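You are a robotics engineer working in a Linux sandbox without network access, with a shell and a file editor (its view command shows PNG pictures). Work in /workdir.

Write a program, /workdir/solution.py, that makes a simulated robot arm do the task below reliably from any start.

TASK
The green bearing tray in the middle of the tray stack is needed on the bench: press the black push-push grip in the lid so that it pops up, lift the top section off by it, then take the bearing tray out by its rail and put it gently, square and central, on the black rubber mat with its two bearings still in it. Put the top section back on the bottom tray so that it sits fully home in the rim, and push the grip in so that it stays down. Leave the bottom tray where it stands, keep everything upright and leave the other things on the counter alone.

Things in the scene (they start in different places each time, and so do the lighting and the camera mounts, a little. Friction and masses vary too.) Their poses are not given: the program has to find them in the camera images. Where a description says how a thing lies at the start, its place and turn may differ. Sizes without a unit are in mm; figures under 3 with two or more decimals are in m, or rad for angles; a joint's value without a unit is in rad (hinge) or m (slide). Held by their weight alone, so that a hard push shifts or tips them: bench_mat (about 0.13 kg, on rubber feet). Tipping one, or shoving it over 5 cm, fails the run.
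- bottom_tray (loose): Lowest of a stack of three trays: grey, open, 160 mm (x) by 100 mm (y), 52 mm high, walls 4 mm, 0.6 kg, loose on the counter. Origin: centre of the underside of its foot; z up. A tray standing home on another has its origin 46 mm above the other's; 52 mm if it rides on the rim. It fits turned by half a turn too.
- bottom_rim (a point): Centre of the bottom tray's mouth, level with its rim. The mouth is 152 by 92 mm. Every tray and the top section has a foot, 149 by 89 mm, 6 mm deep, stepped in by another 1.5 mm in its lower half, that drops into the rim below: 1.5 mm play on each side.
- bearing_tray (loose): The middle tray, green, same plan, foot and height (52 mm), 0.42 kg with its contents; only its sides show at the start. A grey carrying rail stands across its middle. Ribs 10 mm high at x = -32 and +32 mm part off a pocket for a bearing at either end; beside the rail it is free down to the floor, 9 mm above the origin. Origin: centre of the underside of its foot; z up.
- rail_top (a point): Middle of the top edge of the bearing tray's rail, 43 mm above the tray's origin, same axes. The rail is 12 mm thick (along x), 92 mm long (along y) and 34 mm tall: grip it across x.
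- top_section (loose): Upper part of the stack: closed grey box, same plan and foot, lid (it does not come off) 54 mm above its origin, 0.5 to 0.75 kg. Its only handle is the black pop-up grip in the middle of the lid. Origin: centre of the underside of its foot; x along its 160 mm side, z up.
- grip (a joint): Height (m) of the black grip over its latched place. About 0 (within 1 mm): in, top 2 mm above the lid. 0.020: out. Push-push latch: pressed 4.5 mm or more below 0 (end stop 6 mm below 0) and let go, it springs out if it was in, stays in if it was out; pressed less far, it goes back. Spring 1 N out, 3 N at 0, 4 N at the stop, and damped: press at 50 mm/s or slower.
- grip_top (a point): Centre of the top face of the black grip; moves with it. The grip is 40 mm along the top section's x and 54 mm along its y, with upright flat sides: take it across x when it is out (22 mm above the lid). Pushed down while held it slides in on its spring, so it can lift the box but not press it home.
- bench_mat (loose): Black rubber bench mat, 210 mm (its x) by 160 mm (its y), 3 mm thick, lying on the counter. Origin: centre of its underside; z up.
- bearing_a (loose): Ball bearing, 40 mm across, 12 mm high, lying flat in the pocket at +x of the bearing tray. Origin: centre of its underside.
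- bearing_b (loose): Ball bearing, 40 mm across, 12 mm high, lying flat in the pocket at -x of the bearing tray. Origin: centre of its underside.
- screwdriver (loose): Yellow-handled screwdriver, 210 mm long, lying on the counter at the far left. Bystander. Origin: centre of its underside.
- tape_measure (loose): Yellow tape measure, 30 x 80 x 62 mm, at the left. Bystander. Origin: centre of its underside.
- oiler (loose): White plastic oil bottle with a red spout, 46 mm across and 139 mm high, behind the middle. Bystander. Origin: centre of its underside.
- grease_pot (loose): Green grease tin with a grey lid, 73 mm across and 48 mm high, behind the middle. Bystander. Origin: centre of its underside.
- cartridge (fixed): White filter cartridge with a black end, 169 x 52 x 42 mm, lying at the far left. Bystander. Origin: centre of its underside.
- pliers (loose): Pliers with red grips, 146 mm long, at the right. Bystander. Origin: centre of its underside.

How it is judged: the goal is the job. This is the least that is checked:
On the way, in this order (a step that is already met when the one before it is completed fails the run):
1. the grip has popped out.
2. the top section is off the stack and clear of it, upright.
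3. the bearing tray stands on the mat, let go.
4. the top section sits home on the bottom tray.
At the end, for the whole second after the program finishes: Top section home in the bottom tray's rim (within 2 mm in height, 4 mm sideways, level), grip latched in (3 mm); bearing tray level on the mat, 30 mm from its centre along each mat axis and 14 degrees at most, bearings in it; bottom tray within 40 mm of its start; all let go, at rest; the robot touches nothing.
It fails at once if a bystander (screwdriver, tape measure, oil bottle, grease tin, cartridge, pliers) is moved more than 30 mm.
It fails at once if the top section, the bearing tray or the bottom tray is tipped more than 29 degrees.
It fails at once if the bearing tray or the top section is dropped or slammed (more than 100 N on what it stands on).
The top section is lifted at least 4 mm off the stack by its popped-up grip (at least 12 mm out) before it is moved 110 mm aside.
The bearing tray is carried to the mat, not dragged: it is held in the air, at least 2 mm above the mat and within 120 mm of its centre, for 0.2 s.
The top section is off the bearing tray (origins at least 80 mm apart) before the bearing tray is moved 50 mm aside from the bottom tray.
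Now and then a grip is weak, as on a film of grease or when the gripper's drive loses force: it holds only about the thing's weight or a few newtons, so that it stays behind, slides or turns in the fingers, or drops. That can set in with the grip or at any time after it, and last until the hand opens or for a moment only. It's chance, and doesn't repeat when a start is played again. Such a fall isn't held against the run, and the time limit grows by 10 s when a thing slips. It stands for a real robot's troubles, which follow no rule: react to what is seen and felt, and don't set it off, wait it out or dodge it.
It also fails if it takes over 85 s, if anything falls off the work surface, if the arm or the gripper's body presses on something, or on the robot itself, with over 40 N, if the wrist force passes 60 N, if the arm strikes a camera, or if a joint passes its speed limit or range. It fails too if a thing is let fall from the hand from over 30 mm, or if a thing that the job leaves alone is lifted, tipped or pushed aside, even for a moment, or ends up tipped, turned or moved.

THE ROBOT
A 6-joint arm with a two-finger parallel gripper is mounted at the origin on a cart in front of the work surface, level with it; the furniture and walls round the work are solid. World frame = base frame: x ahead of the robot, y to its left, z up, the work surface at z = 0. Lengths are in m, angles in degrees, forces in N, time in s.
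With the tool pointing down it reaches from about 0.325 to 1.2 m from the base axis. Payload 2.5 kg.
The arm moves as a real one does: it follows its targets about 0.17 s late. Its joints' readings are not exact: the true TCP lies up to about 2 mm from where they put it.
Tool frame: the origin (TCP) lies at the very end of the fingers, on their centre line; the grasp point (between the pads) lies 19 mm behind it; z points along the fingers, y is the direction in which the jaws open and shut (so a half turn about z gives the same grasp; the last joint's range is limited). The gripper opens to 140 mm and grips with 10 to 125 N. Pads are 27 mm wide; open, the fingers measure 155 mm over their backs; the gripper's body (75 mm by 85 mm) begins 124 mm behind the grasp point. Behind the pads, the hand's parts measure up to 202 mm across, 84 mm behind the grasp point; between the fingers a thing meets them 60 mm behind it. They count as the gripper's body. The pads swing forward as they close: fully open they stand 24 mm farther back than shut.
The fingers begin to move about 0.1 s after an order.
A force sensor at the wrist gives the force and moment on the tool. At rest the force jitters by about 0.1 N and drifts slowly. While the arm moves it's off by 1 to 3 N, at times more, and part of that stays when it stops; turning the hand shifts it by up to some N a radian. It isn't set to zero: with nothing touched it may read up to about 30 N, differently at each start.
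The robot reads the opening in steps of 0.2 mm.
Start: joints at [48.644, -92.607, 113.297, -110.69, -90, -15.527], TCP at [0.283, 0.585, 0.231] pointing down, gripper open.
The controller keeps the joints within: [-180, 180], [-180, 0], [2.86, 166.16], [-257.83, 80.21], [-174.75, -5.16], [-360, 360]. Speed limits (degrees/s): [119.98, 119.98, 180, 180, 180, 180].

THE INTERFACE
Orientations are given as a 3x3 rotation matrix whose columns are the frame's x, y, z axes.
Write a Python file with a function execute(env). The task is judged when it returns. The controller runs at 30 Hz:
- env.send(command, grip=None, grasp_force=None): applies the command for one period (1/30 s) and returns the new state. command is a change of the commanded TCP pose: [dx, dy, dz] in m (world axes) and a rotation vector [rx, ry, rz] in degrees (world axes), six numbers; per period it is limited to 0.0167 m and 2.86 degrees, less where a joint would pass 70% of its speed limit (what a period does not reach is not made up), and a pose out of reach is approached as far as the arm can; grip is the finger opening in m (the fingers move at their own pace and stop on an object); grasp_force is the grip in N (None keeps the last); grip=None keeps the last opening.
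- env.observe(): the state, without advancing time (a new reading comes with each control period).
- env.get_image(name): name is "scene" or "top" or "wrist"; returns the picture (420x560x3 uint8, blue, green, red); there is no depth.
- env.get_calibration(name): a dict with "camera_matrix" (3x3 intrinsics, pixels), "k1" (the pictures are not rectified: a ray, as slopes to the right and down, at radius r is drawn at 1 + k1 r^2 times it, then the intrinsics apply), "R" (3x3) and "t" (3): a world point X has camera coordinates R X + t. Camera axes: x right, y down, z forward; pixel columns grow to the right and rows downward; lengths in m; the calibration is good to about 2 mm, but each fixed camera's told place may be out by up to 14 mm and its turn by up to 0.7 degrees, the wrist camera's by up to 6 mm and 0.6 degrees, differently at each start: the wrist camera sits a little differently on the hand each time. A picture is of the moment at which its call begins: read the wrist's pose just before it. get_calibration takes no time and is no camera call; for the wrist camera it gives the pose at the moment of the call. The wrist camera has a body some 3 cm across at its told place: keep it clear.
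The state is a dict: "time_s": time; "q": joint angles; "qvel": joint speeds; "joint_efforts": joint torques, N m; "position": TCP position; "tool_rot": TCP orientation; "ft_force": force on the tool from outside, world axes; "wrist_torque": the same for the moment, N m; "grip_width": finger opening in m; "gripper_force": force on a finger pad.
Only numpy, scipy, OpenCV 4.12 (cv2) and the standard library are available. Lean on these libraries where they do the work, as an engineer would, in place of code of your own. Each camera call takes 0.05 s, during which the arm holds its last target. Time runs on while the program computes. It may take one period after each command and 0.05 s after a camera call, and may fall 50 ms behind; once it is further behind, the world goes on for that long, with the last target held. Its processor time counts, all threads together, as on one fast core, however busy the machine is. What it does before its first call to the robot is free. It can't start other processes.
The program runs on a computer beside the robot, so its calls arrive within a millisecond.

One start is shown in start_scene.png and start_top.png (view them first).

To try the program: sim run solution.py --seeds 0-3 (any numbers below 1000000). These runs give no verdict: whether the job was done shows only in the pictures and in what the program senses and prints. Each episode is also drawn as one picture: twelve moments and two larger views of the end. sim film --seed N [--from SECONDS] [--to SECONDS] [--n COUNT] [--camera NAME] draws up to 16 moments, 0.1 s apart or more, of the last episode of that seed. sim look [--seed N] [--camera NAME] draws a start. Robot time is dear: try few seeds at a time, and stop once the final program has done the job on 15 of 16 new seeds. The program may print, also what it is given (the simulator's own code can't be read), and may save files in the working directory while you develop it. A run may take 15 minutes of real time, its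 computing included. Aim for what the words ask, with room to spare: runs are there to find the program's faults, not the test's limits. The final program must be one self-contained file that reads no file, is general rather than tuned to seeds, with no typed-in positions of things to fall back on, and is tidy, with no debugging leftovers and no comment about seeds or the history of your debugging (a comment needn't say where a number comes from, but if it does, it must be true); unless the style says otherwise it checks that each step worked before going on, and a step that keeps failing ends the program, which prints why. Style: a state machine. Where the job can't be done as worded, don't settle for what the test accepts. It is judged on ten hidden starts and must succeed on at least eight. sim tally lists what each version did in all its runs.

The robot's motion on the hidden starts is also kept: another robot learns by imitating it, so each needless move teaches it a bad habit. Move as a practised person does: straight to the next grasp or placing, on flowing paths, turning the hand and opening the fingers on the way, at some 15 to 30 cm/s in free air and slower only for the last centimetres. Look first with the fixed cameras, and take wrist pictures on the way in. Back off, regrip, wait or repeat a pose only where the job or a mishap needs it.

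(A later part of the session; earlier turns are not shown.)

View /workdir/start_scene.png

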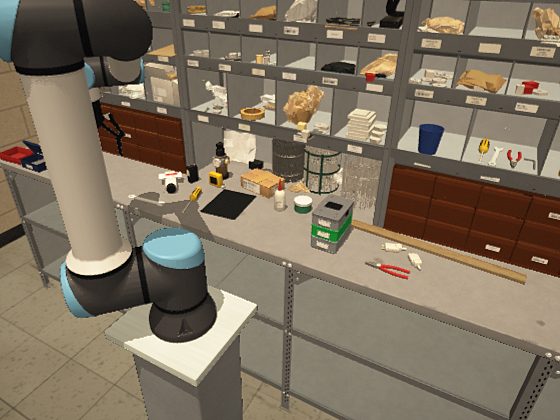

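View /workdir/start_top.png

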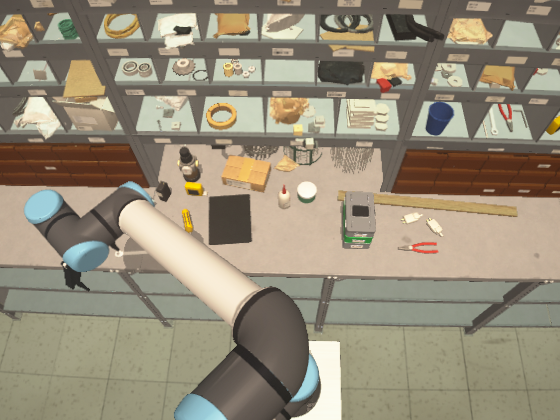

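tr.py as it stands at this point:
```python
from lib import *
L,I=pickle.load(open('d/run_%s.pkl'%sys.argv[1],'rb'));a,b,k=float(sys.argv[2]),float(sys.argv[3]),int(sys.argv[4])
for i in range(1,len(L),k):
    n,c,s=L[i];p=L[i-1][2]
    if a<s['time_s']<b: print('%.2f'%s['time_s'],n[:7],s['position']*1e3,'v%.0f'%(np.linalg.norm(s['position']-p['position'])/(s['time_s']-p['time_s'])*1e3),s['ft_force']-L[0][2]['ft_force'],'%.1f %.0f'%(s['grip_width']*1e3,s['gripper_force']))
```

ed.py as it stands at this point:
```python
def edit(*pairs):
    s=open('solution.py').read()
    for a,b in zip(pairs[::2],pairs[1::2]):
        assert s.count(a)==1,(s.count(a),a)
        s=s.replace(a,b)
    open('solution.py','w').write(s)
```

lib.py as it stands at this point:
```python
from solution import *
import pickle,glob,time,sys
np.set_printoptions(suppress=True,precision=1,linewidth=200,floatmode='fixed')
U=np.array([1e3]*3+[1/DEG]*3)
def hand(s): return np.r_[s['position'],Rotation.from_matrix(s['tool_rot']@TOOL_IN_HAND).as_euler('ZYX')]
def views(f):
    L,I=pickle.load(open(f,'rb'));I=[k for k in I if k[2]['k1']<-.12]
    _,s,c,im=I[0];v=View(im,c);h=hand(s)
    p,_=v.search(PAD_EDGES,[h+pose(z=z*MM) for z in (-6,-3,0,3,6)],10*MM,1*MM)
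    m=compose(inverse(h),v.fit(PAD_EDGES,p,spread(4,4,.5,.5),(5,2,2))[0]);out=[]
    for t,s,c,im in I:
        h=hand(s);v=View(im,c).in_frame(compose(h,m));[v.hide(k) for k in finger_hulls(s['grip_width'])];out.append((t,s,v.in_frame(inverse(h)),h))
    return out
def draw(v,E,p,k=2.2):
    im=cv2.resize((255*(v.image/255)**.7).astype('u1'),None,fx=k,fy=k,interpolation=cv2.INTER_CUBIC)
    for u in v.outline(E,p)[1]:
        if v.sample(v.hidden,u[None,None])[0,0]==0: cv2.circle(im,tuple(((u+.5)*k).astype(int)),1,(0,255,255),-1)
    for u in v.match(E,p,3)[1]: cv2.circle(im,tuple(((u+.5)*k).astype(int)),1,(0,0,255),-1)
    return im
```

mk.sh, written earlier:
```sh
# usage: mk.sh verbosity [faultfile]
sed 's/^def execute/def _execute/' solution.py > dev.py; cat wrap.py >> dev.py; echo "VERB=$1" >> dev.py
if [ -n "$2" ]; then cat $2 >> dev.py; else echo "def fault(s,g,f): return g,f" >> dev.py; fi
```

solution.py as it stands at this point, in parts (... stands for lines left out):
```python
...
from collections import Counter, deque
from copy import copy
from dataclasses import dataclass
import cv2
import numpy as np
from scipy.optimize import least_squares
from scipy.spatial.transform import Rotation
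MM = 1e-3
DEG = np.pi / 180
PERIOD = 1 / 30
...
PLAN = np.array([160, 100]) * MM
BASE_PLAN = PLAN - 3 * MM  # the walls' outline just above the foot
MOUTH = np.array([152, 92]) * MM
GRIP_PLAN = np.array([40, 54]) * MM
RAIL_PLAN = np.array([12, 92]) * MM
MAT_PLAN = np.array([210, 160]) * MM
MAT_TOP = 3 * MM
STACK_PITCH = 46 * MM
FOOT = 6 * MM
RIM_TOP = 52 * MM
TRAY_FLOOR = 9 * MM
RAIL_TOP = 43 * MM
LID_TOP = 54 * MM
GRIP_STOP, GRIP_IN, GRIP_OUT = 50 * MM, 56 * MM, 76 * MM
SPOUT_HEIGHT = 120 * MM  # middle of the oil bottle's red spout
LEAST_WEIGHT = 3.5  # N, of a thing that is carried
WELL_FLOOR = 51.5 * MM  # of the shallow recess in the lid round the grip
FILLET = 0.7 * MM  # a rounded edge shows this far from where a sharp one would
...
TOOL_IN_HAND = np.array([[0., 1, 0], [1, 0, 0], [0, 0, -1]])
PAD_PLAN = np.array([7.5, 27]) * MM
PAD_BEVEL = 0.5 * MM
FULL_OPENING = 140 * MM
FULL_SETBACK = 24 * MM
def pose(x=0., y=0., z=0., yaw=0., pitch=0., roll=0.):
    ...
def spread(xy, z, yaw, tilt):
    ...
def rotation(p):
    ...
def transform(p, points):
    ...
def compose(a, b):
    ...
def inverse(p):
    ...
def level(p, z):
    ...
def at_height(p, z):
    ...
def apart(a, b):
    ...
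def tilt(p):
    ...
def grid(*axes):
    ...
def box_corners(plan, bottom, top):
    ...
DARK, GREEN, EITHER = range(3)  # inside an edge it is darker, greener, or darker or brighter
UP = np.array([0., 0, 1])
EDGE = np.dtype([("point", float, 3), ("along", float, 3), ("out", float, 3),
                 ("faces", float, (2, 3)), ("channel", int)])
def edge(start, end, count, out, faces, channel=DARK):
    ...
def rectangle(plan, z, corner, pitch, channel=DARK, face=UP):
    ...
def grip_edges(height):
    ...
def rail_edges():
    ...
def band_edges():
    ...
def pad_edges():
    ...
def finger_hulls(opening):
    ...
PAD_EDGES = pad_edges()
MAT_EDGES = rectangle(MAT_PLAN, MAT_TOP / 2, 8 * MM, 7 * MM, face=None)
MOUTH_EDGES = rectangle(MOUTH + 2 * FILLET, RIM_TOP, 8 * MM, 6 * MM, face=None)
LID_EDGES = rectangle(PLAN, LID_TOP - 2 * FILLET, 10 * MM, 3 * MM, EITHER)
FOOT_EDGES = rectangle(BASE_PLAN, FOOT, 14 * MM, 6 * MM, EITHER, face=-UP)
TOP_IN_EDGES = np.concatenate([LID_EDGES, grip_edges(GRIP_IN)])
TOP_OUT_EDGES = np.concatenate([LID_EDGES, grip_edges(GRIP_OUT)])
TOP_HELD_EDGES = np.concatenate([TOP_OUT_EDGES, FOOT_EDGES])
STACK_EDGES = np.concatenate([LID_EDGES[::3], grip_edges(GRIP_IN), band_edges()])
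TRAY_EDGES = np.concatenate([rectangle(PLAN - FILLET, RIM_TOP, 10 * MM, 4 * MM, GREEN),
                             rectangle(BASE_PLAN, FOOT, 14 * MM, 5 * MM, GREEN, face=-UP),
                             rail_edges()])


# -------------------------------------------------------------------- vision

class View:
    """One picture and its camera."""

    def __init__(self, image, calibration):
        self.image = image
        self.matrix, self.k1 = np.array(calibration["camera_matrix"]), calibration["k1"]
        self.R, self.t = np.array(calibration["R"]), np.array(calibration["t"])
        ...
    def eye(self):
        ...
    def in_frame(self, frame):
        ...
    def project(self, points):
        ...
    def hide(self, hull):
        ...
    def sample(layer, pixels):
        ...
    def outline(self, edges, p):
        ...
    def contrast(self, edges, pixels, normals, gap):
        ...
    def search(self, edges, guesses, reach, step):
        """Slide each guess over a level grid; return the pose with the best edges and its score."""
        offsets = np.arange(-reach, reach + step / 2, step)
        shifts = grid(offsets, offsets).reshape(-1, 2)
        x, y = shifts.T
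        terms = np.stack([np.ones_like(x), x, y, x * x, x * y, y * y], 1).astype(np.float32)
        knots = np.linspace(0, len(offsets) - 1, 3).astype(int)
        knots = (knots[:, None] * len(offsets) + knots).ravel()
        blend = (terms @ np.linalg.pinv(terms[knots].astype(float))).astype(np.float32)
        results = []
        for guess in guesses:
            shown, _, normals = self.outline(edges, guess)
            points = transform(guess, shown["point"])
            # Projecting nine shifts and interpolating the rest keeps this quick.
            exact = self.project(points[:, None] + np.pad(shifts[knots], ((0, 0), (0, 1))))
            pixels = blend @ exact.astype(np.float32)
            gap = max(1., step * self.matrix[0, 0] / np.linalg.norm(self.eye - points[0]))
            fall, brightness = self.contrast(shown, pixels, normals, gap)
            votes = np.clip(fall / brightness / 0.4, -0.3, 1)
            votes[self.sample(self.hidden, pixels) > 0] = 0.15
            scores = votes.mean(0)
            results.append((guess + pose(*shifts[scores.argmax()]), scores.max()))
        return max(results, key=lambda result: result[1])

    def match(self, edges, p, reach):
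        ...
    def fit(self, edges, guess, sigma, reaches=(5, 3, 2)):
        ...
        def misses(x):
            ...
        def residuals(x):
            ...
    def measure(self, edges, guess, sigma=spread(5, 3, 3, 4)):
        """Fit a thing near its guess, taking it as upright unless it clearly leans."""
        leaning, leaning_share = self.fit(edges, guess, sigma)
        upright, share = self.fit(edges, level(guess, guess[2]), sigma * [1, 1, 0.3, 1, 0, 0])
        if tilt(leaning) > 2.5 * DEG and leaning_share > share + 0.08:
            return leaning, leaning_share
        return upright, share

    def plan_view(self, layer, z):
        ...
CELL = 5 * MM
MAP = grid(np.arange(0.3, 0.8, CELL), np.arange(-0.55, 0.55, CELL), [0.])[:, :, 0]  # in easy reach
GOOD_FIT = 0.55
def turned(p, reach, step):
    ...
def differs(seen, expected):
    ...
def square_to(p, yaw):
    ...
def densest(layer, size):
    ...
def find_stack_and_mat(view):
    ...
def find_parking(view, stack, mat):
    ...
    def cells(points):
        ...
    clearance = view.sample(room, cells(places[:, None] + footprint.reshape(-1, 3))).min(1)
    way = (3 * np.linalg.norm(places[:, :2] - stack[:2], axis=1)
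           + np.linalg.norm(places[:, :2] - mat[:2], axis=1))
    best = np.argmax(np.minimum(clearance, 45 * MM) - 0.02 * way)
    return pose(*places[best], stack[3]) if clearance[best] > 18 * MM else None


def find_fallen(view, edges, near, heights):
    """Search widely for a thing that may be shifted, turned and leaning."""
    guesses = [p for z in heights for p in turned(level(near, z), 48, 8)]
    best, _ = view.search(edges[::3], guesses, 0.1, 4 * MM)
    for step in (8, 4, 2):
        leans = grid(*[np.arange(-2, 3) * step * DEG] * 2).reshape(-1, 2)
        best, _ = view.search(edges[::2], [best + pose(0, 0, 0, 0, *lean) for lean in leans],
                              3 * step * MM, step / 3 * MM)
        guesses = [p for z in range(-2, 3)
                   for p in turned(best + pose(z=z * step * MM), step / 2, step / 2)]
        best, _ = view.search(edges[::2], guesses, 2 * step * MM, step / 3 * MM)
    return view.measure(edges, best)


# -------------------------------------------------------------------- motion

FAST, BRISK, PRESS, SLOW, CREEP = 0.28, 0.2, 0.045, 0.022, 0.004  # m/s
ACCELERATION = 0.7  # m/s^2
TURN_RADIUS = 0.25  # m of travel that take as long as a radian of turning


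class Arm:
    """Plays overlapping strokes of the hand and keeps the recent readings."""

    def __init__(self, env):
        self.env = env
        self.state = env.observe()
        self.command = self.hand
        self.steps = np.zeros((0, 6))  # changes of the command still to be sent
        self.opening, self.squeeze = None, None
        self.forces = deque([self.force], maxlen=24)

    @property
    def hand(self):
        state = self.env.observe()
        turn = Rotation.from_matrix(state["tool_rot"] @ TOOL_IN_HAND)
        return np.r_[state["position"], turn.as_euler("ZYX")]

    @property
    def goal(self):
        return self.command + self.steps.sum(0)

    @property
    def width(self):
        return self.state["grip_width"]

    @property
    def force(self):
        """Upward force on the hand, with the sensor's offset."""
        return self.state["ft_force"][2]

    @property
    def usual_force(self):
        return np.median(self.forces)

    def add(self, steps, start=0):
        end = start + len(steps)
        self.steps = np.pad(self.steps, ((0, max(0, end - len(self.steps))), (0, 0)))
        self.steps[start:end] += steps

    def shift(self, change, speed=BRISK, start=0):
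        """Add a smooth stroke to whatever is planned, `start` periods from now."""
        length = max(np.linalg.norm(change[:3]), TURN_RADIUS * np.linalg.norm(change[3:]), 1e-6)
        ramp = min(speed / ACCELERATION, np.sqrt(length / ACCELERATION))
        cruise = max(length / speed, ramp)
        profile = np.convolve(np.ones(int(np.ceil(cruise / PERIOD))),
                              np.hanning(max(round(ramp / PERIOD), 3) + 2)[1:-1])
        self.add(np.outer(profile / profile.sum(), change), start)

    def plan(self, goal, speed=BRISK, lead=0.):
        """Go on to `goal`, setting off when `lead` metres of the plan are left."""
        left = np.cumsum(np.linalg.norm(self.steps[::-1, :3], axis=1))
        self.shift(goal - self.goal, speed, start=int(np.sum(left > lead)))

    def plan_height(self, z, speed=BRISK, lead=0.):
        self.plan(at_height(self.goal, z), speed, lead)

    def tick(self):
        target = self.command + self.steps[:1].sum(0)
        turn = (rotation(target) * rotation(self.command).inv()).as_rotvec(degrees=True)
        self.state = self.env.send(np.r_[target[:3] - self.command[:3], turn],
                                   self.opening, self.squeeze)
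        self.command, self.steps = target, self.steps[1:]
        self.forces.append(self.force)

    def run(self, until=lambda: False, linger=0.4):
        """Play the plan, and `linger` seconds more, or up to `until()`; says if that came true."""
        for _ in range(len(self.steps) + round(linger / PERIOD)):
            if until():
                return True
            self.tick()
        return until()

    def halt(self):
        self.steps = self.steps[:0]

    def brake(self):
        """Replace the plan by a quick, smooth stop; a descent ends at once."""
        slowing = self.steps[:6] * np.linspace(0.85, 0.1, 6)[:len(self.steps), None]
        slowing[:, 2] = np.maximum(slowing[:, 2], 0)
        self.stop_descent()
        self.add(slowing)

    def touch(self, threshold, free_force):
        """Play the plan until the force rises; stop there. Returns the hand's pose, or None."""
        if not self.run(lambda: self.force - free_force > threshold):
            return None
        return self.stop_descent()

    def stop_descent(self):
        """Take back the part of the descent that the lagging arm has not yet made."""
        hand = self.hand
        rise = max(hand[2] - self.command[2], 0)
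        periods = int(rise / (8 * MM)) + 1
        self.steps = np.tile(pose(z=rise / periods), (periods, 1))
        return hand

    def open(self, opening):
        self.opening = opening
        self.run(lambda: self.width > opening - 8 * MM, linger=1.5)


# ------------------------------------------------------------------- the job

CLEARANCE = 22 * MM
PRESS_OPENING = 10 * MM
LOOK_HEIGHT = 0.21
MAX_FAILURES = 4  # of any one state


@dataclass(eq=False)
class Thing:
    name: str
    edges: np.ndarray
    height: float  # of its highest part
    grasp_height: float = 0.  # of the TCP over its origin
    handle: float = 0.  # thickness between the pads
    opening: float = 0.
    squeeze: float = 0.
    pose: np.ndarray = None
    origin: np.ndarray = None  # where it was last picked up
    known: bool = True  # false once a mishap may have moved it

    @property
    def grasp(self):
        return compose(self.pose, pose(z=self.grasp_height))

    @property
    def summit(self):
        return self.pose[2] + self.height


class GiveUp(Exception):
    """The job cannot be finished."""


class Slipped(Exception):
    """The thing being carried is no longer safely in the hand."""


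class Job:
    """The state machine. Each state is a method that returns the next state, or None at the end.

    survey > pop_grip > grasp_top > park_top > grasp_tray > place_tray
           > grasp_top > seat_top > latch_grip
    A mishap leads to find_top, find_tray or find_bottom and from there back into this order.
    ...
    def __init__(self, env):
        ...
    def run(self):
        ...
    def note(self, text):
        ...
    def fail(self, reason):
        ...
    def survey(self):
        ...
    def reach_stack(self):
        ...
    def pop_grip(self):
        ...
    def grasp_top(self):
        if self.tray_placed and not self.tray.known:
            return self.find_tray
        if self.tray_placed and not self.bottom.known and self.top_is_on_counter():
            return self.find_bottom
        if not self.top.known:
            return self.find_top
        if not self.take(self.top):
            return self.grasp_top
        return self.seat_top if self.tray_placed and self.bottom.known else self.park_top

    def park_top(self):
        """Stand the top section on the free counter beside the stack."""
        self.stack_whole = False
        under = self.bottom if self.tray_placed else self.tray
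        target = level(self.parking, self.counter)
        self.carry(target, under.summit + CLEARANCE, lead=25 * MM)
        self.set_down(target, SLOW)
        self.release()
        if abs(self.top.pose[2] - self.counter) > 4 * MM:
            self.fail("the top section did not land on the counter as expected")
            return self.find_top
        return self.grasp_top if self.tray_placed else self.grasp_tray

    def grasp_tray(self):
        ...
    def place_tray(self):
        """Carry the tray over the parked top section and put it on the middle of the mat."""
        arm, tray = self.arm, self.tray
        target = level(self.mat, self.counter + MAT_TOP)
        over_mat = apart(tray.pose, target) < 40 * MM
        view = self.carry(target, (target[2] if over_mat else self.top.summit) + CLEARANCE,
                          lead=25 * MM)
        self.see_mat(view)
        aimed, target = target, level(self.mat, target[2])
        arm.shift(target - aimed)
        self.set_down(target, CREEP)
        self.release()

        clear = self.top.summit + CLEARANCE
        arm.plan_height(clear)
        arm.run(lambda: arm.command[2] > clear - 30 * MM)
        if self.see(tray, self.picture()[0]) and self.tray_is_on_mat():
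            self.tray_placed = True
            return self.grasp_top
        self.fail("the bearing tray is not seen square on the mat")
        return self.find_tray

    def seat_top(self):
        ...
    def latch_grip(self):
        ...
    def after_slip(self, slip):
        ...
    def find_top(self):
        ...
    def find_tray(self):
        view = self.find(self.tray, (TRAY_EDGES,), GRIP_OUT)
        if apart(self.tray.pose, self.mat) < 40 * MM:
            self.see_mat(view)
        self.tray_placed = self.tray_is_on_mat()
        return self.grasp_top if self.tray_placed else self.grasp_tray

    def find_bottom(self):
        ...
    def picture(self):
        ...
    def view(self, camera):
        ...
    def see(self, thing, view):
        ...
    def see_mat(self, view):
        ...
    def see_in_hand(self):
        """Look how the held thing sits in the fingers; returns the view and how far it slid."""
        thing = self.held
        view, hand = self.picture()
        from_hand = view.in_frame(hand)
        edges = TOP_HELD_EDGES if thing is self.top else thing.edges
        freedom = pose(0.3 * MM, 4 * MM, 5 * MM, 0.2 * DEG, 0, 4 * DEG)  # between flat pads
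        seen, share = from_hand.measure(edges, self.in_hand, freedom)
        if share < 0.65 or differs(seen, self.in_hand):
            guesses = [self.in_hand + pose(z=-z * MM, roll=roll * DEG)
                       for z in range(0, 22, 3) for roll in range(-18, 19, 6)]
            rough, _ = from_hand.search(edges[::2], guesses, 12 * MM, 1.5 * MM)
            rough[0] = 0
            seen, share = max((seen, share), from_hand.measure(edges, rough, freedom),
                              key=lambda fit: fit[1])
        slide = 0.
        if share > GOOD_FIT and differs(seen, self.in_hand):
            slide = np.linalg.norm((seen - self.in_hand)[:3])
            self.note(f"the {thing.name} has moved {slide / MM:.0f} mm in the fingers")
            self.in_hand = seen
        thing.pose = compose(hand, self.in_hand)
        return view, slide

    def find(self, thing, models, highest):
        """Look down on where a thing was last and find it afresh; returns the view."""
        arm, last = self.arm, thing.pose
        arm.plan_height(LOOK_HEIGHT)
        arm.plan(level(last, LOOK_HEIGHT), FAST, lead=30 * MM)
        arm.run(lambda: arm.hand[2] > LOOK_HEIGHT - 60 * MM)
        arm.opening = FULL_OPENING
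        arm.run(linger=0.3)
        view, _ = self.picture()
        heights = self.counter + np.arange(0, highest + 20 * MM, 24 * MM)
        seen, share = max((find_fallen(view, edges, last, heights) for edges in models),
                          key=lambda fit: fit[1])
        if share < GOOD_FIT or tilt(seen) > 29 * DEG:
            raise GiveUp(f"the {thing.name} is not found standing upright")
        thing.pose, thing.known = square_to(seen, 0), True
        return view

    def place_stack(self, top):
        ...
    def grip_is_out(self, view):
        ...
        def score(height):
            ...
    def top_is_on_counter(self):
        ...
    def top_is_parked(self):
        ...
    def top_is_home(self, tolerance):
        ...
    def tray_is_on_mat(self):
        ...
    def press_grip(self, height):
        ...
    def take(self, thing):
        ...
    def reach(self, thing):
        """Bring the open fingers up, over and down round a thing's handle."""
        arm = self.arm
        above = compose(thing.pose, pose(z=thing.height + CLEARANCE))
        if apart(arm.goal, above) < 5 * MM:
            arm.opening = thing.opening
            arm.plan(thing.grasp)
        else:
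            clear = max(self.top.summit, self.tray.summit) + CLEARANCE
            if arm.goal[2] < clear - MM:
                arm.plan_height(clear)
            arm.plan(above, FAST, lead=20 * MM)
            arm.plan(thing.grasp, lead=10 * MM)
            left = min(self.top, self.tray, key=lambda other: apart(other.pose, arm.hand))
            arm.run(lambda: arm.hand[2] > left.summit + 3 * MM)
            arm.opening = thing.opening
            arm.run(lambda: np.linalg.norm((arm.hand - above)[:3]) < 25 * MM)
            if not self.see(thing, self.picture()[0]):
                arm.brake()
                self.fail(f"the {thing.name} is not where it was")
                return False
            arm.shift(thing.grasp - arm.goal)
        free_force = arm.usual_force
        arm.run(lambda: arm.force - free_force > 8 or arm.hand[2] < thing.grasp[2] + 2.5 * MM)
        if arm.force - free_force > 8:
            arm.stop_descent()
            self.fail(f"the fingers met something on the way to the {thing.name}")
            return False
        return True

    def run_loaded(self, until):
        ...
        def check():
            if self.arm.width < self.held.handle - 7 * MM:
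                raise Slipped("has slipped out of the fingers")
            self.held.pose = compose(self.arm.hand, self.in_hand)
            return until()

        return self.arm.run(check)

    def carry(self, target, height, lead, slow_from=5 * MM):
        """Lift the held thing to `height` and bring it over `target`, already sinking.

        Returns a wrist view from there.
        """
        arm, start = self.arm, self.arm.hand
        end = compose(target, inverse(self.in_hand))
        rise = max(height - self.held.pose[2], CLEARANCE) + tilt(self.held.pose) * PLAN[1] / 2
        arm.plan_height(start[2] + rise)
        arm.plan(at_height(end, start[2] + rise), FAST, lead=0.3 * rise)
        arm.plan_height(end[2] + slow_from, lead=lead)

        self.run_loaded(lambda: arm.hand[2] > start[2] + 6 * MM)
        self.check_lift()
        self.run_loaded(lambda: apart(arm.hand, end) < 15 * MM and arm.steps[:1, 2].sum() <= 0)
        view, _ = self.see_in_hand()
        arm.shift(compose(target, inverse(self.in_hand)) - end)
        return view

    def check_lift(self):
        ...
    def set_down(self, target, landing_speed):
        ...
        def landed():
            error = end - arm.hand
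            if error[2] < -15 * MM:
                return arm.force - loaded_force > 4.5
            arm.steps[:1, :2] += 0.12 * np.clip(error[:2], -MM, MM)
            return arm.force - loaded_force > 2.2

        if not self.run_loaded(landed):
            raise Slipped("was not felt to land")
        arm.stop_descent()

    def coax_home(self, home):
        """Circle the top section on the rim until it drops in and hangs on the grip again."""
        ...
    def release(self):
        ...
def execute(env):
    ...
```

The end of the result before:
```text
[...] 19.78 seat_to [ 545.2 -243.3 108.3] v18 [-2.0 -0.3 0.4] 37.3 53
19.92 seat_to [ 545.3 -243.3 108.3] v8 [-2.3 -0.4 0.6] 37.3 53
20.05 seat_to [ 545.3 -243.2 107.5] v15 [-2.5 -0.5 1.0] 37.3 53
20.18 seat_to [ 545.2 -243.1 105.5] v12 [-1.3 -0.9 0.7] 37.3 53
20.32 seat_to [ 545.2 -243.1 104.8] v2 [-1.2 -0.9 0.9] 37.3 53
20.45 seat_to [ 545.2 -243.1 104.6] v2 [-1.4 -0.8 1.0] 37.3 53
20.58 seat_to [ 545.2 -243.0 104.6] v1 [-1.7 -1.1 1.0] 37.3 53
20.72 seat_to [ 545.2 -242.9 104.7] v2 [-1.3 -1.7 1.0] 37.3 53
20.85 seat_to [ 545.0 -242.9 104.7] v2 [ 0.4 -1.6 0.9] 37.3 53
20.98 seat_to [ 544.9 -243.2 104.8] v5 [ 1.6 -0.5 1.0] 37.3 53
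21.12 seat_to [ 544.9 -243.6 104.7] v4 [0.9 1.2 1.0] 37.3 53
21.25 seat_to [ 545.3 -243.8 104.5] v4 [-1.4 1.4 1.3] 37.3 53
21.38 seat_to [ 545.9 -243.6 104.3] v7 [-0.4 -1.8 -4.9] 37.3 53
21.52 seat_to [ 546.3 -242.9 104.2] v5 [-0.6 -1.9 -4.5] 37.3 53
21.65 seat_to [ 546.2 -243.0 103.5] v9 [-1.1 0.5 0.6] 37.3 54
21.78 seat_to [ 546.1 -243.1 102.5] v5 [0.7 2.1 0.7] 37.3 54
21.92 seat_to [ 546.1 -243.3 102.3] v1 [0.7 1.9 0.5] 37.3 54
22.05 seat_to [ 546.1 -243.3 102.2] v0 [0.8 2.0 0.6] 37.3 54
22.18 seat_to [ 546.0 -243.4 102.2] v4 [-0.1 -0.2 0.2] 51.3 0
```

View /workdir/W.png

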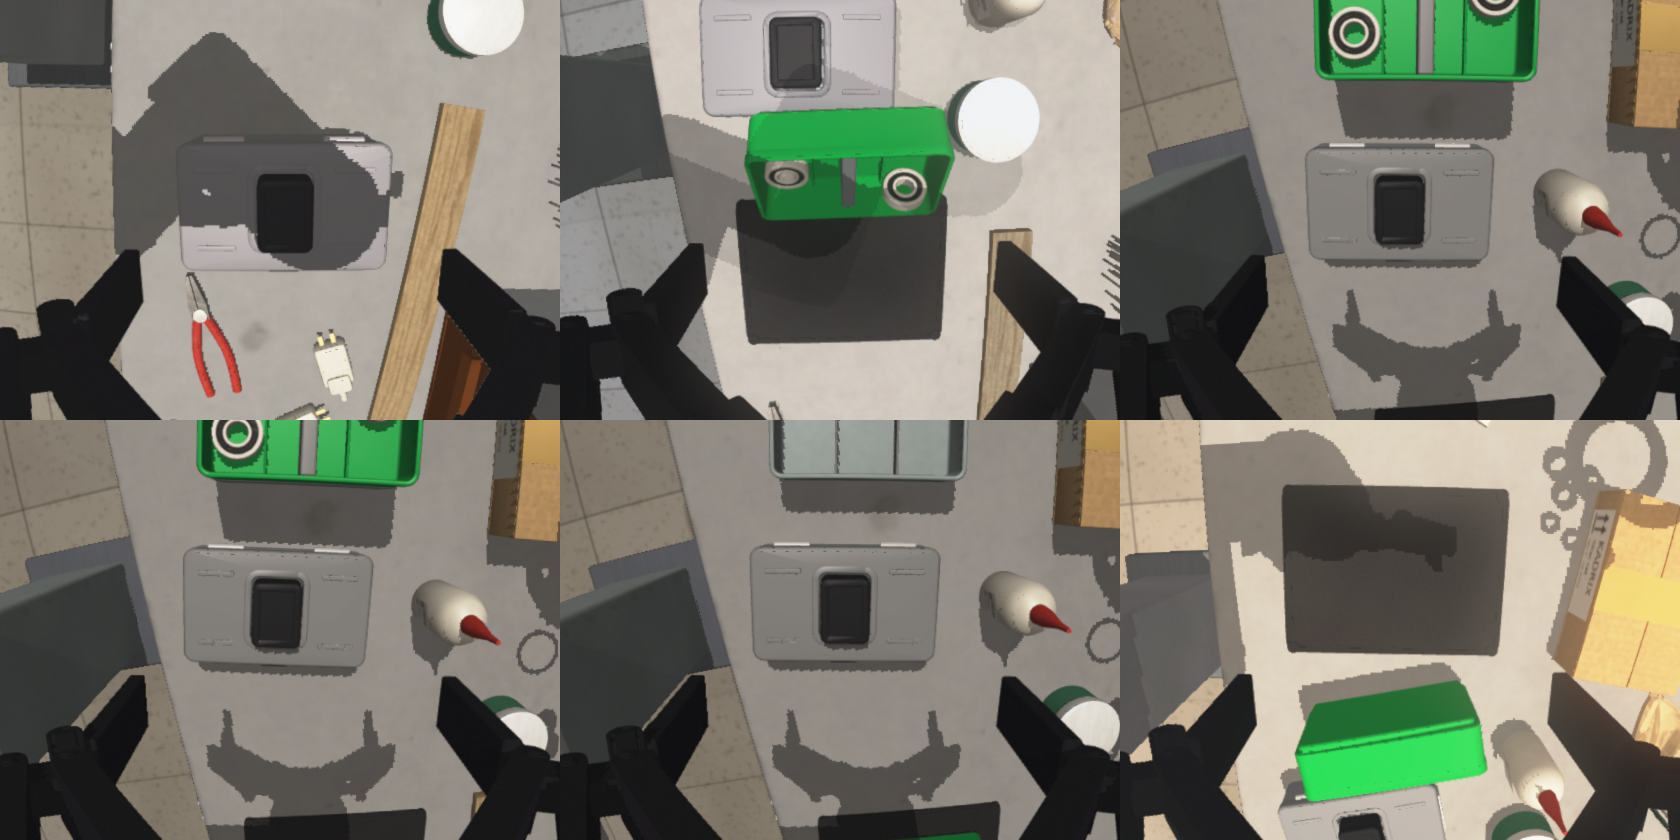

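```bash
cd /workdir; python3 tr.py 45415 11.2 12.8 2|tr -s ' '; python3 - <<'E'
from ed import edit
s=open('solution.py').read()
def between(a,b): i=s.index(a); return s[i:s.index(b,i)]
edit(between("        upright, share = self.fit","        if tilt(leaning)"),'''        middle = pose(z=np.median(edges["point"][:, 2]))
        starts = [level(p, p[2]) - middle for p in (compose(guess, middle), compose(leaning, middle))]
        upright, share = best_of(self.fit(edges, p, sigma * [1, 1, 0.3, 1, 0, 0]) for p in starts)
''',
"return max(results, key=lambda result: result[1])","return best_of(results)",
"class View:",'''def best_of(fits):
    """The best of some (pose, score) pairs."""
    return max(fits, key=lambda fit: fit[1])


class View:''',
"""max((seen, share), from_hand.measure(edges, rough, freedom),
                              key=lambda fit: fit[1])""","best_of([(seen, share), from_hand.measure(edges, rough, freedom)])",
"""max((find_fallen(view, edges, last, heights) for edges in models),
                          key=lambda fit: fit[1])""","find_fallen(view, models, last, heights)",
"np.arange(0, highest + 20 * MM, 24 * MM)","np.arange(0, highest + 20 * MM, STACK_PITCH / 4)",
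between("def find_fallen","\n\n\n# ---"),'''def find_fallen(view, models, near, heights):
    """Search widely for a thing that may be shifted, turned and leaning."""
    guesses = [p for z in heights[::2] for p in turned(level(near, z), 48, 8)]
    rough, _ = best_of(view.search(edges[::4], guesses, 0.12, 4 * MM) for edges in models)
    sight = transform(rough, UP * RIM_TOP) - view.eye

    def fits(z, pitch, roll):
        """Fits from the line of sight, on which the rough search is weakest."""
        middle = view.eye + sight * (z + RIM_TOP - view.eye[2]) / sight[2]
        guess = compose(pose(*middle, rough[3], pitch * DEG, roll * DEG), pose(z=-RIM_TOP))
        for edges in models:
            close, _ = view.search(edges[::2], turned(guess, 4, 4), 12 * MM, 1.5 * MM)
            yield (*view.fit(edges, close, spread(5, 6, 3, 4)), edges)

    found = [fit for z in heights for fit in fits(z, 0, 0)]
    if best_of(found)[1] < 0.8:
        leans = [(0, roll) for roll in (-24, -16, -8, 8, 16, 24)] + [(-10, 0), (10, 0)]
        found += [fit for z in heights[1::2] for lean in leans for fit in fits(z, *lean)]
    best, _, edges = best_of(found)
    return view.measure(edges, best)''',
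"The best of some (pose, score) pairs.","The best of some fits, each of which begins with a pose and its score.",
"""        arm.stop_descent()

    def coax""","""        arm.stop_descent()
        if self.held.pose[2] > target[2] + 10 * MM:
            raise Slipped("has come down before the hand")

    def coax""",
"""        if abs(self.top.pose[2] - self.counter) > 4 * MM:
            self.fail("the top section did not land on the counter as expected")
            return self.find_top
""","""        if abs(self.top.pose[2] - self.counter) > 4 * MM:
            self.fail("the top section did not land on the counter as expected")
            return self.find_top
        self.top.pose = level(self.top.pose, self.counter)
""")
E
cat > t10.py <<'E'
from lib import *
for f in sys.argv[1:]:
    for i,(t,s,v,h) in enumerate(views(f)):
        if t.startswith('find'):
            t0=time.time();p,q=find_fallen(v,{'find_top':(TOP_OUT_EDGES,TOP_IN_EDGES),'find_tray':(TRAY_EDGES,),'find_bottom':(MOUTH_EDGES,)}[t],h,np.arange(-.001,.11,.0115));print(f,t,p*U,'%.2f %.2f'%(q,time.time()-t0))
E
python3 t10.py k/*
```

```text
11.22 place_t [ 541.4 -189.9 107.1] v94 [ 0.6 -0.1 -2.6] 11.0 24
11.28 place_t [ 541.8 -185.0 111.0] v99 [ 0.6 -0.5 -3.0] 11.0 24
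11.35 place_t [ 542.4 -176.0 112.8] v153 [ 0.8 0.2 -3.5] 11.0 24
11.42 place_t [ 543.3 -163.2 113.6] v206 [ 1.3 -0.0 -5.1] 11.0 24
11.48 place_t [ 544.4 -147.6 114.0] v241 [ 0.4 0.3 -4.8] 11.0 24
11.55 place_t [ 545.5 -130.7 114.2] v259 [ 0.2 -0.6 -2.9] 11.0 24
11.62 place_t [ 546.8 -113.0 114.2] v266 [-0.8 0.1 -4.3] 11.0 24
11.68 place_t [548.0 -95.1 114.3] v271 [-0.5 -0.4 -4.4] 11.0 24
11.75 place_t [549.2 -76.9 114.3] v272 [ 0.7 -0.3 -3.6] 11.0 24
11.82 place_t [550.4 -58.8 114.3] v273 [ 1.1 1.6 -3.7] 11.0 24
11.88 place_t [551.6 -40.6 114.3] v273 [-0.6 1.4 -2.5] 11.0 24
11.95 place_t [552.8 -22.4 114.3] v274 [ 1.5 0.2 -3.1] 11.0 24
12.02 place_t [554.0 -4.2 114.3] v273 [ 2.8 -0.3 -4.6] 11.0 24
12.08 place_t [555.3 14.0 114.3] v274 [ 1.5 1.0 -6.1] 11.0 24
12.15 place_t [556.4 32.2 114.3] v273 [ 0.8 0.9 -4.8] 11.0 24
12.22 place_t [557.6 50.4 114.3] v274 [ 1.4 0.7 -2.8] 11.0 24
12.28 place_t [558.9 68.6 114.3] v274 [ 0.7 0.4 -4.9] 11.0 24
12.35 place_t [560.1 86.8 114.2] v274 [ 1.6 0.4 -4.8] 11.0 24
12.42 place_t [561.3 105.0 114.3] v273 [-0.1 -0.1 -2.7] 11.0 24
12.48 place_t [562.7 123.2 114.5] v274 [-0.5 0.9 0.6] 17.9 0
12.55 place_t [564.1 141.4 114.7] v275 [1.4 0.9 1.6] 18.1 0
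12.62 place_t [565.3 159.5 114.7] v270 [1.1 0.8 0.6] 18.1 0
12.68 place_t [566.4 176.7 114.7] v254 [0.1 1.2 1.2] 18.1 0
12.75 place_t [567.4 191.8 114.1] v216 [-0.1 0.7 1.9] 3.9 0
k/run_12281.pkl find_top [ 551.0 -251.5   44.8    3.8    0.0    0.0] 0.94 0.80
k/run_35432.pkl find_tray [560.9 -54.0  30.1  -4.9  -0.1  46.7] 0.90 1.10
k/run_36379.pkl find_top [513.5  97.8  -0.1 -12.2   0.0   0.0] 0.92 2.06
k/run_36379.pkl find_top [513.5  97.8  -0.1 -12.2   0.0   0.0] 0.83 0.95
k/run_36379.pkl find_top [513.5  97.8  -0.2 -12.2   0.0   0.0] 0.84 0.89
k/run_45415.pkl find_tray [564.4  67.8   9.9  11.4  -3.4  27.3] 0.66 0.99
```

```bash
cd /workdir; sim film --seed 1 --from 12.3 --to 13.4 --n 12 --camera wrist
```

```text
picture: /workdir/pics/part_0_1.png
```

View /workdir/pics/part_0_1.png

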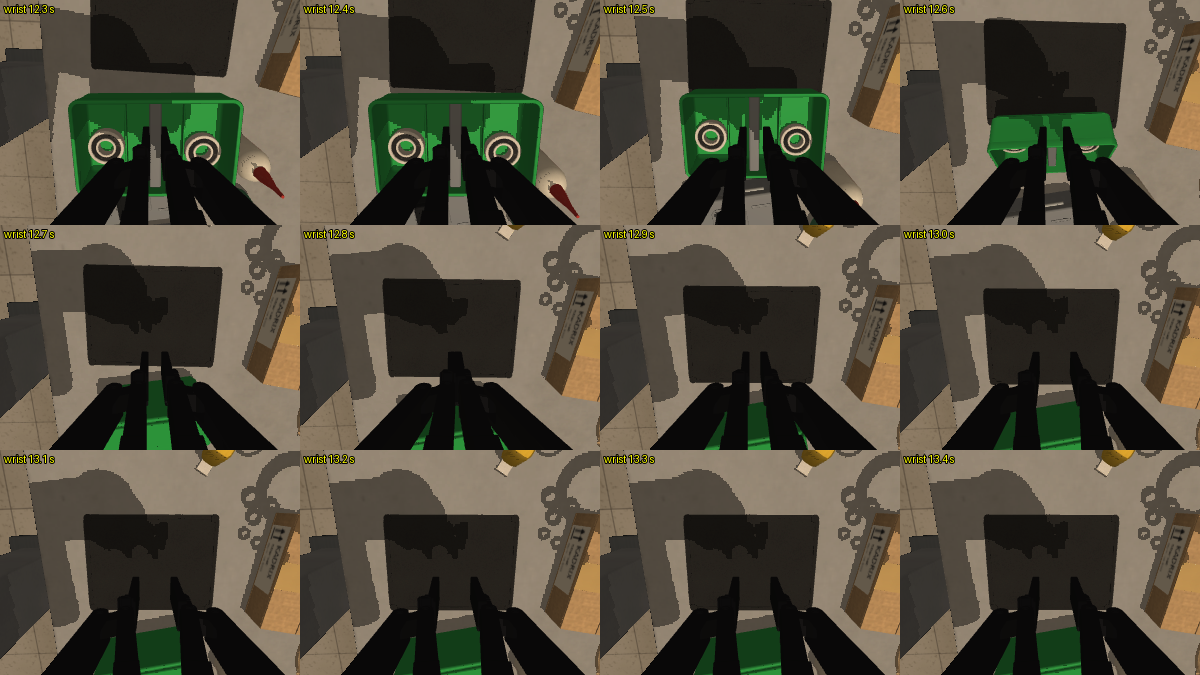

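```bash
cd /workdir; python3 - <<'E'
from ed import edit
s=open('solution.py').read()
def between(a,b): i=s.index(a); return s[i:s.index(b,i)]
edit(between("        over_mat = apart","        self.see_mat(view)\n        aimed"),'''        past_top = apart(self.top.pose, target) - 1.4 * PLAN[1]  # of the way, before the mat
        if apart(tray.pose, target) < past_top:
            view = self.carry(target, target[2] + CLEARANCE, lead=6 * MM)
        elif past_top > 80 * MM:
            view = self.carry(target, self.top.summit + CLEARANCE, lead=6 * MM, glide=past_top)
        else:
            view = self.carry(target, self.top.summit + CLEARANCE, lead=25 * MM)
''',
between("    def carry(","        arm, start ="),'''    def carry(self, target, height, lead, glide=0., slow_from=5 * MM):
        """Lift the held thing to `height`, bring it over `target` and return a view from there.

        It sinks to a low flight for the last `glide` of the way, and for the last
        `lead` on to `slow_from` above the target.
        """
''',
"        arm.plan_height(end[2] + slow_from","        if glide:\n            arm.plan_height(end[2] + 1.4 * CLEARANCE, 0.12, lead=glide)\n        arm.plan_height(end[2] + slow_from")
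E
sed -i "2c FAULTS={28810:('park_top',3,0,5,4),45415:('place_tray',340,0,5,4),36379:('place_tray',3,0,5,4),35432:('seat_top',0,12,5,4),27729:('offset',.0022,-.001,0,.015)}" f1.py; sh mk.sh 1 f1.py; (sim run dev.py --seeds 0-2;sim run dev.py --seeds 4-5) | tr -s ' ' | grep -v -e survey -e reach_st
```

```text
seed 0: ran (28.53 s, 1.07 s of it while the program computed)
 peaks (forces smoothed over 0.04 s; joint_speed as a share of its limit): {'wrist_N': 13.63, 'joint_speed': 0.36}
 printed:
 grip in/out ['0.55', '2.00']
 4.8 pop_grip F14 [584.7 149.1 91.1 -23.6 0.0 0.0] 
 5.0 grasp_top F1 [584.7 149.1 91.1 -23.6 0.0 0.0] 
 5.9 park_top F9 [563.8 100.6 119.1 -23.7 0.0 -0.0] 
 6.3 s: park_top: the top section has slipped out of the fingers
 fit ['TOP_OUT_EDGES'] [582.7 148.0 93.0 -23.6 0.0 0.0] 0.59
 fit ['TOP_OUT_EDGES'] [587.0 157.1 92.0 -24.9 0.0 0.0] 0.42
 fit ['TOP_OUT_EDGES'] [583.6 150.5 89.9 -24.1 0.4 -8.2] 0.38
 fit ['TOP_OUT_EDGES'] [587.3 158.1 90.9 -23.4 0.0 0.0] 0.36
 fit ['TOP_OUT_EDGES'] [587.2 158.0 90.5 -22.7 0.0 0.0] 0.34
 7.3 s: grasp_top: the top section is not where it was
 7.4 grasp_top F3 [583.5 149.5 91.1 -23.4 -0.2 -8.4] 
 7.4 grasp_top F0 [583.5 149.5 91.1 -23.4 -0.2 -8.4] 
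 fit ['TOP_OUT_EDGES'] [577.2 101.0 16.3 -22.2 -3.0 10.8] 0.31
 fit ['TOP_IN_EDGES'] [584.1 114.0 23.1 -22.4 -3.8 10.6] 0.22
 fit ['TOP_OUT_EDGES'] [573.9 95.3 21.0 -22.9 -2.7 -9.3] 0.31
 fit ['TOP_IN_EDGES'] [561.9 108.8 29.3 -24.7 1.9 -4.2] 0.31
 fit ['TOP_OUT_EDGES'] [569.7 116.7 43.3 -24.0 -0.9 1.8] 0.34
 fit ['TOP_IN_EDGES'] [555.7 92.8 26.4 -24.1 1.1 6.0] 0.49
 fit ['TOP_OUT_EDGES'] [569.4 116.3 42.4 -24.3 -0.8 1.6] 0.36
 fit ['TOP_IN_EDGES'] [556.1 93.5 27.6 -24.1 1.0 6.3] 0.48
 fit ['TOP_OUT_EDGES'] [569.8 117.7 45.0 -23.6 -0.7 2.3] 0.33
 fit ['TOP_IN_EDGES'] [556.8 94.4 29.4 -24.0 0.8 6.7] 0.47
 fit ['TOP_OUT_EDGES'] [572.3 93.1 52.2 -26.0 4.3 -11.1] 0.47
 fit ['TOP_IN_EDGES'] [575.8 99.8 58.0 -22.8 -1.2 -3.7] 0.48
 fit ['TOP_OUT_EDGES'] [576.4 106.6 66.4 -22.1 -2.4 -0.2] 0.50
 fit ['TOP_IN_EDGES'] [577.0 111.7 73.2 -21.3 -3.9 2.3] 0.63
 fit ['TOP_IN_EDGES'] [576.9 112.6 74.4 -21.5 -3.6 2.7] 0.63
 fit ['TOP_IN_EDGES'] [574.0 128.8 95.3 -23.9 0.6 9.2] 0.61
 grip in/out ['0.63', '2.00']
 9.1 find_top F2 [571.7 122.1 93.9 -23.6 0.2 -7.2] 
 10.2 grasp_top F2 [571.5 122.3 93.9 -23.7 0.2 -7.2] 
 12.6 park_top F10 [526.0 16.0 -0.9 -23.7 0.0 0.0] 
 14.7 grasp_tray F6 [583.8 148.3 45.1 -23.7 0.0 0.0] [ 503.2 -192.4 3.4]
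 15.0 s: the bearing tray has moved 8 mm in the fingers
 15.2 place_tray F5 [583.9 148.2 63.3 -23.7 -0.0 0.0] [ 503.2 -192.4 3.4]
 15.4 s: place_tray: the bearing tray has slipped out of the fingers
 16.5 grasp_tray F5 [583.9 147.9 45.1 -23.7 0.0 0.0] [ 503.2 -192.4 3.4]
 20.2 place_tray F11 [ 508.2 -192.1 2.5 4.1 0.0 0.0] [ 508.0 -192.5 4.1]
 22.1 grasp_top F3 [526.2 15.9 -0.9 -23.6 0.0 0.0] 
 24.5 seat_top F9 [584.2 148.4 45.2 -23.7 0.1 -0.0] 
 grip in/out ['2.00', '0.66']
 27.2 latch_grip F15 [584.2 148.4 45.1 -23.7 0.1 -0.0] 
 27.2 s: done: bearing tray on the mat, top section home, grip latched
 d/run_28810.pkl
seed 1: ran (27.36 s, 0.72 s of it while the program computed)
 peaks (forces smoothed over 0.04 s; joint_speed as a share of its limit): {'wrist_N': 26.56, 'joint_speed': 0.31}
 printed:
 grip in/out ['0.49', '2.00']
 5.9 pop_grip F13 [ 541.3 -192.0 91.1 9.7 0.0 0.0] 
 6.1 grasp_top F2 [ 541.3 -192.0 91.1 9.7 0.0 0.0] 
 8.5 park_top F8 [529.9 -43.6 -0.9 9.9 0.0 0.0] 
 10.6 grasp_tray F7 [ 541.2 -192.2 45.1 9.9 0.0 0.0] [568.6 218.2 -1.7]
 fit ['TRAY_EDGES'] [ -0.9 2.9 -17.3 -0.7 0.0 0.0] 0.33
 fit ['TRAY_EDGES'] [ -2.2 4.1 -42.6 -1.0 0.0 0.0] 0.51
 12.8 s: the bearing tray has moved 46 mm in the fingers
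 fit ['TRAY_EDGES'] [566.9 215.1 -2.6 -2.6 0.0 -0.0] 0.00
 fit ['TRAY_EDGES'] [566.9 215.1 -2.6 -2.6 0.0 0.0] 0.00
 fit ['TRAY_EDGES'] [566.9 215.1 -2.6 -2.6 0.0 0.0] 0.00
 13.3 s: place_tray: the bearing tray is not seen square on the mat
 13.4 place_tray F7 [566.9 215.1 -2.6 -2.6 0.0 -0.0] [567.4 219.0 -1.5]
 fit ['TRAY_EDGES'] [562.2 215.4 29.7 -4.4 -0.3 10.5] 0.62
 fit ['TRAY_EDGES'] [561.9 214.2 31.6 -4.5 0.1 5.4] 0.62
 fit ['TRAY_EDGES'] [561.8 214.2 31.9 -4.6 0.2 5.0] 0.61
 fit ['TRAY_EDGES'] [562.2 218.0 41.4 -4.6 0.3 5.1] 0.43
 fit ['TRAY_EDGES'] [561.4 213.6 35.9 -4.8 0.7 0.6] 0.60
 fit ['TRAY_EDGES'] [560.9 213.6 41.2 -5.0 1.3 -3.3] 0.57
 15.3 find_tray F2 [561.1 200.4 4.3 -4.5 0.0 0.0] [567.6 218.7 -1.5]
 17.0 grasp_tray F6 [560.9 200.5 4.3 -4.5 0.0 0.0] [567.6 218.7 -1.5]
 18.8 place_tray F34 [567.5 219.3 4.4 -1.6 0.0 0.0] [567.4 219.1 -1.5]
 20.9 grasp_top F2 [530.3 -43.9 -0.9 9.8 0.0 0.0] 
 23.3 seat_top F9 [ 541.4 -192.2 45.3 9.8 0.0 0.0] 
 grip in/out ['1.90', '0.92']
 26.1 latch_grip F16 [ 541.4 -192.2 45.0 9.8 0.0 0.0] 
 26.0 s: done: bearing tray on the mat, top section home, grip latched
 d/run_45415.pkl
seed 2: ran (31.65 s, 1.45 s of it while the program computed)
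 peaks (forces smoothed over 0.04 s; joint_speed as a share of its limit): {'wrist_N': 12.94, 'joint_speed': 0.31}
 printed:
 grip in/out ['0.57', '2.00']
 4.5 pop_grip F14 [564.6 244.1 91.1 -12.3 0.0 0.0] 
 4.8 grasp_top F0 [564.6 244.1 91.1 -12.3 0.0 0.0] 
 7.2 park_top F8 [517.4 99.5 -0.9 -12.3 0.0 0.0] 
 9.3 grasp_tray F6 [564.3 244.5 45.1 -12.3 0.0 0.0] [ 522.4 -243.0 -7.9]
 10.3 place_tray F6 [560.1 191.1 97.0 -11.8 -0.0 0.0] [ 522.4 -243.0 -7.9]
 10.5 s: place_tray: the bearing tray has slipped out of the fingers
 fit ['TRAY_EDGES'] [564.3 244.5 45.1 -12.3 0.0 0.0] 0.00
 fit ['TRAY_EDGES'] [567.4 243.7 48.2 -12.3 0.0 0.0] 0.15
 fit ['TRAY_EDGES'] [567.4 243.7 48.2 -12.3 0.0 0.0] 0.15
 fit ['TRAY_EDGES'] [549.4 160.9 -2.8 -13.3 3.2 -9.8] 0.58
 fit ['TRAY_EDGES'] [549.3 163.0 -1.0 -13.8 4.1 -8.1] 0.55
 fit ['TRAY_EDGES'] [557.0 196.1 55.4 -12.4 0.7 11.9] 0.64
 fit ['TRAY_EDGES'] [554.4 181.8 50.2 -12.6 0.0 0.0] 0.30
 fit ['TRAY_EDGES'] [554.4 181.7 50.2 -12.6 0.0 0.0] 0.30
 12.7 find_tray F3 [557.2 195.7 51.6 -12.2 0.3 19.4] [ 522.4 -243.0 -7.9]
 14.2 grasp_tray F7 [557.5 195.8 51.6 -12.3 -0.0 18.9] [ 522.4 -243.0 -7.9]
 18.4 place_tray F7 [ 525.8 -237.8 1.6 -7.5 0.0 0.0] [ 525.6 -239.0 -7.5]
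 18.4 grasp_top F0 [517.4 99.5 -0.9 -12.3 0.0 0.0] 
 fit ['MOUTH_EDGES'] [560.9 231.1 -2.4 -11.5 0.8 0.7] 0.62
 21.6 find_bottom F3 [563.7 241.8 -0.9 -11.4 0.0 0.0] 
 21.6 grasp_top F0 [517.4 99.5 -0.9 -12.3 0.0 0.0] 
 fit ['TOP_OUT_EDGES'] [511.3 93.4 17.6 -13.5 3.0 -10.5] 0.61
 fit ['TOP_IN_EDGES'] [515.9 100.7 26.5 -13.2 1.9 -3.3] 0.55
 fit ['TOP_OUT_EDGES'] [526.2 98.3 27.7 -10.6 -5.6 -4.2] 0.62
 fit ['TOP_IN_EDGES'] [515.7 100.9 26.6 -13.3 2.2 -3.3] 0.54
 fit ['TOP_OUT_EDGES'] [522.6 97.2 28.1 -12.1 -1.7 -7.1] 0.49
 fit ['TOP_IN_EDGES'] [515.9 101.8 27.7 -13.2 2.1 -2.5] 0.54
 fit ['TOP_OUT_EDGES'] [512.2 99.8 31.9 -14.5 6.3 -9.0] 0.55
 fit ['TOP_IN_EDGES'] [525.0 122.2 65.4 -12.1 -1.1 12.8] 0.58
 fit ['TOP_OUT_EDGES'] [516.6 122.6 83.7 -12.3 -0.7 -4.4] 0.37
 fit ['TOP_IN_EDGES'] [518.2 122.3 85.3 -12.0 -0.9 -5.2] 0.43
 fit ['TOP_OUT_EDGES'] [528.8 121.3 87.1 -11.4 -3.0 -4.3] 0.47
 fit ['TOP_IN_EDGES'] [518.8 122.7 86.2 -11.6 -1.5 -4.9] 0.44
 fit ['TOP_OUT_EDGES'] [520.5 135.6 113.4 -15.5 8.5 -1.5] 0.32
 fit ['TOP_IN_EDGES'] [519.2 122.0 105.1 -14.6 5.8 -15.3] 0.31
 grip in/out ['1.43', '2.00']
 23.7 find_top F2 [518.1 100.4 -0.3 -12.3 0.0 0.0] 
 25.1 grasp_top F3 [518.1 100.4 -0.3 -12.3 0.0 0.0] 
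 27.5 seat_top F8 [563.7 241.9 45.9 -11.4 0.1 -0.0] 
 grip in/out ['2.00', '1.13']
 30.4 latch_grip F15 [563.7 241.9 45.1 -11.4 0.1 -0.0] 
 30.3 s: done: bearing tray on the mat, top section home, grip latched
 d/run_36379.pkl
seed 0 drawn, picture: /workdir/pics/film_29_0.png
seed 1 drawn, picture: /workdir/pics/film_29_1.png
seed 2 drawn, picture: /workdir/pics/film_29_2.png
3 run
seed 4: ran (28.24 s, 1.07 s of it while the program computed)
 peaks (forces smoothed over 0.04 s; joint_speed as a share of its limit): {'wrist_N': 12.69, 'joint_speed': 0.24}
 printed:
 grip in/out ['0.55', '2.00']
 4.8 pop_grip F12 [586.4 166.4 91.1 -8.2 0.0 0.0] 
 5.0 grasp_top F0 [586.4 166.4 91.1 -8.2 0.0 0.0] 
 7.5 park_top F7 [528.2 24.3 -0.9 -8.2 0.0 0.0] 
 9.6 grasp_tray F6 [586.3 166.0 45.1 -8.1 0.0 0.0] [ 538.1 -186.2 -6.1]
 13.4 place_tray F9 [ 542.2 -191.0 2.6 -5.4 0.0 0.0] [ 542.1 -191.4 -5.4]
 15.3 grasp_top F3 [528.5 23.8 -0.9 -8.0 0.0 0.0] 
 15.9 seat_top F7 [528.7 23.9 49.4 -8.0 0.0 0.0] 
 16.3 s: seat_top: the top section has slipped out of the fingers
 fit ['TOP_IN_EDGES'] [536.5 23.2 30.9 -6.7 -13.4 -4.3] 0.55
 fit ['TOP_OUT_EDGES'] [517.9 39.8 37.0 -7.9 0.7 1.7] 0.60
 fit ['TOP_OUT_EDGES'] [521.5 40.4 38.8 -8.5 2.1 2.3] 0.51
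 fit ['TOP_IN_EDGES'] [517.3 51.0 57.0 -6.5 -3.0 10.1] 0.48
 fit ['TOP_IN_EDGES'] [513.7 60.8 81.2 -6.2 -3.8 12.4] 0.52
 fit ['TOP_OUT_EDGES'] [512.5 58.0 81.1 -6.8 -2.5 5.4] 0.47
 fit ['TOP_IN_EDGES'] [514.0 61.5 82.0 -6.1 -4.2 13.9] 0.53
 fit ['TOP_OUT_EDGES'] [532.7 65.5 107.7 -7.9 0.7 7.3] 0.43
 fit ['TOP_IN_EDGES'] [527.8 50.0 89.1 -8.7 3.0 -8.2] 0.30
 fit ['TOP_OUT_EDGES'] [539.3 64.8 108.4 -6.3 -4.2 7.3] 0.43
 fit ['TOP_IN_EDGES'] [530.7 56.8 95.2 -8.1 1.1 -1.0] 0.30
 grip in/out ['0.62', '2.00']
 18.4 find_top F3 [524.5 25.0 -0.2 -8.0 0.0 0.0] 
 18.4 grasp_top F0 [524.5 25.0 -0.2 -8.0 0.0 0.0] 
 fit ['MOUTH_EDGES'] [588.1 201.4 12.0 -8.8 7.7 25.4] 0.54
 19.8 find_bottom F3 [586.7 166.4 -0.9 -8.1 0.0 0.0] 
 21.6 grasp_top F2 [524.0 25.0 -0.2 -8.1 0.0 0.0] 
 24.0 seat_top F8 [586.7 166.4 46.4 -8.1 0.1 -0.0] 
 grip in/out ['1.93', '0.83']
 26.9 latch_grip F14 [586.7 166.4 45.1 -8.1 0.1 -0.0] 
 26.9 s: done: bearing tray on the mat, top section home, grip latched
 d/run_35432.pkl
seed 5: ran (26.63 s, 0.17 s of it while the program computed)
 peaks (forces smoothed over 0.04 s; joint_speed as a share of its limit): {'wrist_N': 12.86, 'joint_speed': 0.31}
 printed:
 grip in/out ['0.48', '2.00']
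 6.1 pop_grip F13 [ 545.2 -245.5 91.1 4.6 0.0 0.0] 
 6.3 grasp_top F2 [ 545.2 -245.5 91.1 4.6 0.0 0.0] 
 8.8 park_top F8 [519.1 -95.3 -0.9 4.6 0.0 0.0] 
 10.9 grasp_tray F15 [ 545.3 -245.8 45.1 4.8 0.0 0.0] [541.5 294.4 -8.6]
 15.1 place_tray F15 [536.9 298.1 2.5 -7.3 0.0 0.0] [536.9 297.1 -7.5]
 17.6 grasp_top F3 [519.6 -95.8 -0.9 4.7 0.0 0.0] 
 19.7 s: the top section rides on the rim
 22.6 seat_top F9 [ 545.3 -246.2 45.1 5.5 0.0 0.0] 
 grip in/out ['1.89', '0.95']
 25.3 latch_grip F14 [ 545.3 -246.2 45.1 5.5 0.0 0.0] 
 25.3 s: done: bearing tray on the mat, top section home, grip latched
 d/run_27729.pkl
seed 4 drawn, picture: /workdir/pics/film_31_4.png
seed 5 drawn, picture: /workdir/pics/film_31_5.png
2 run
```

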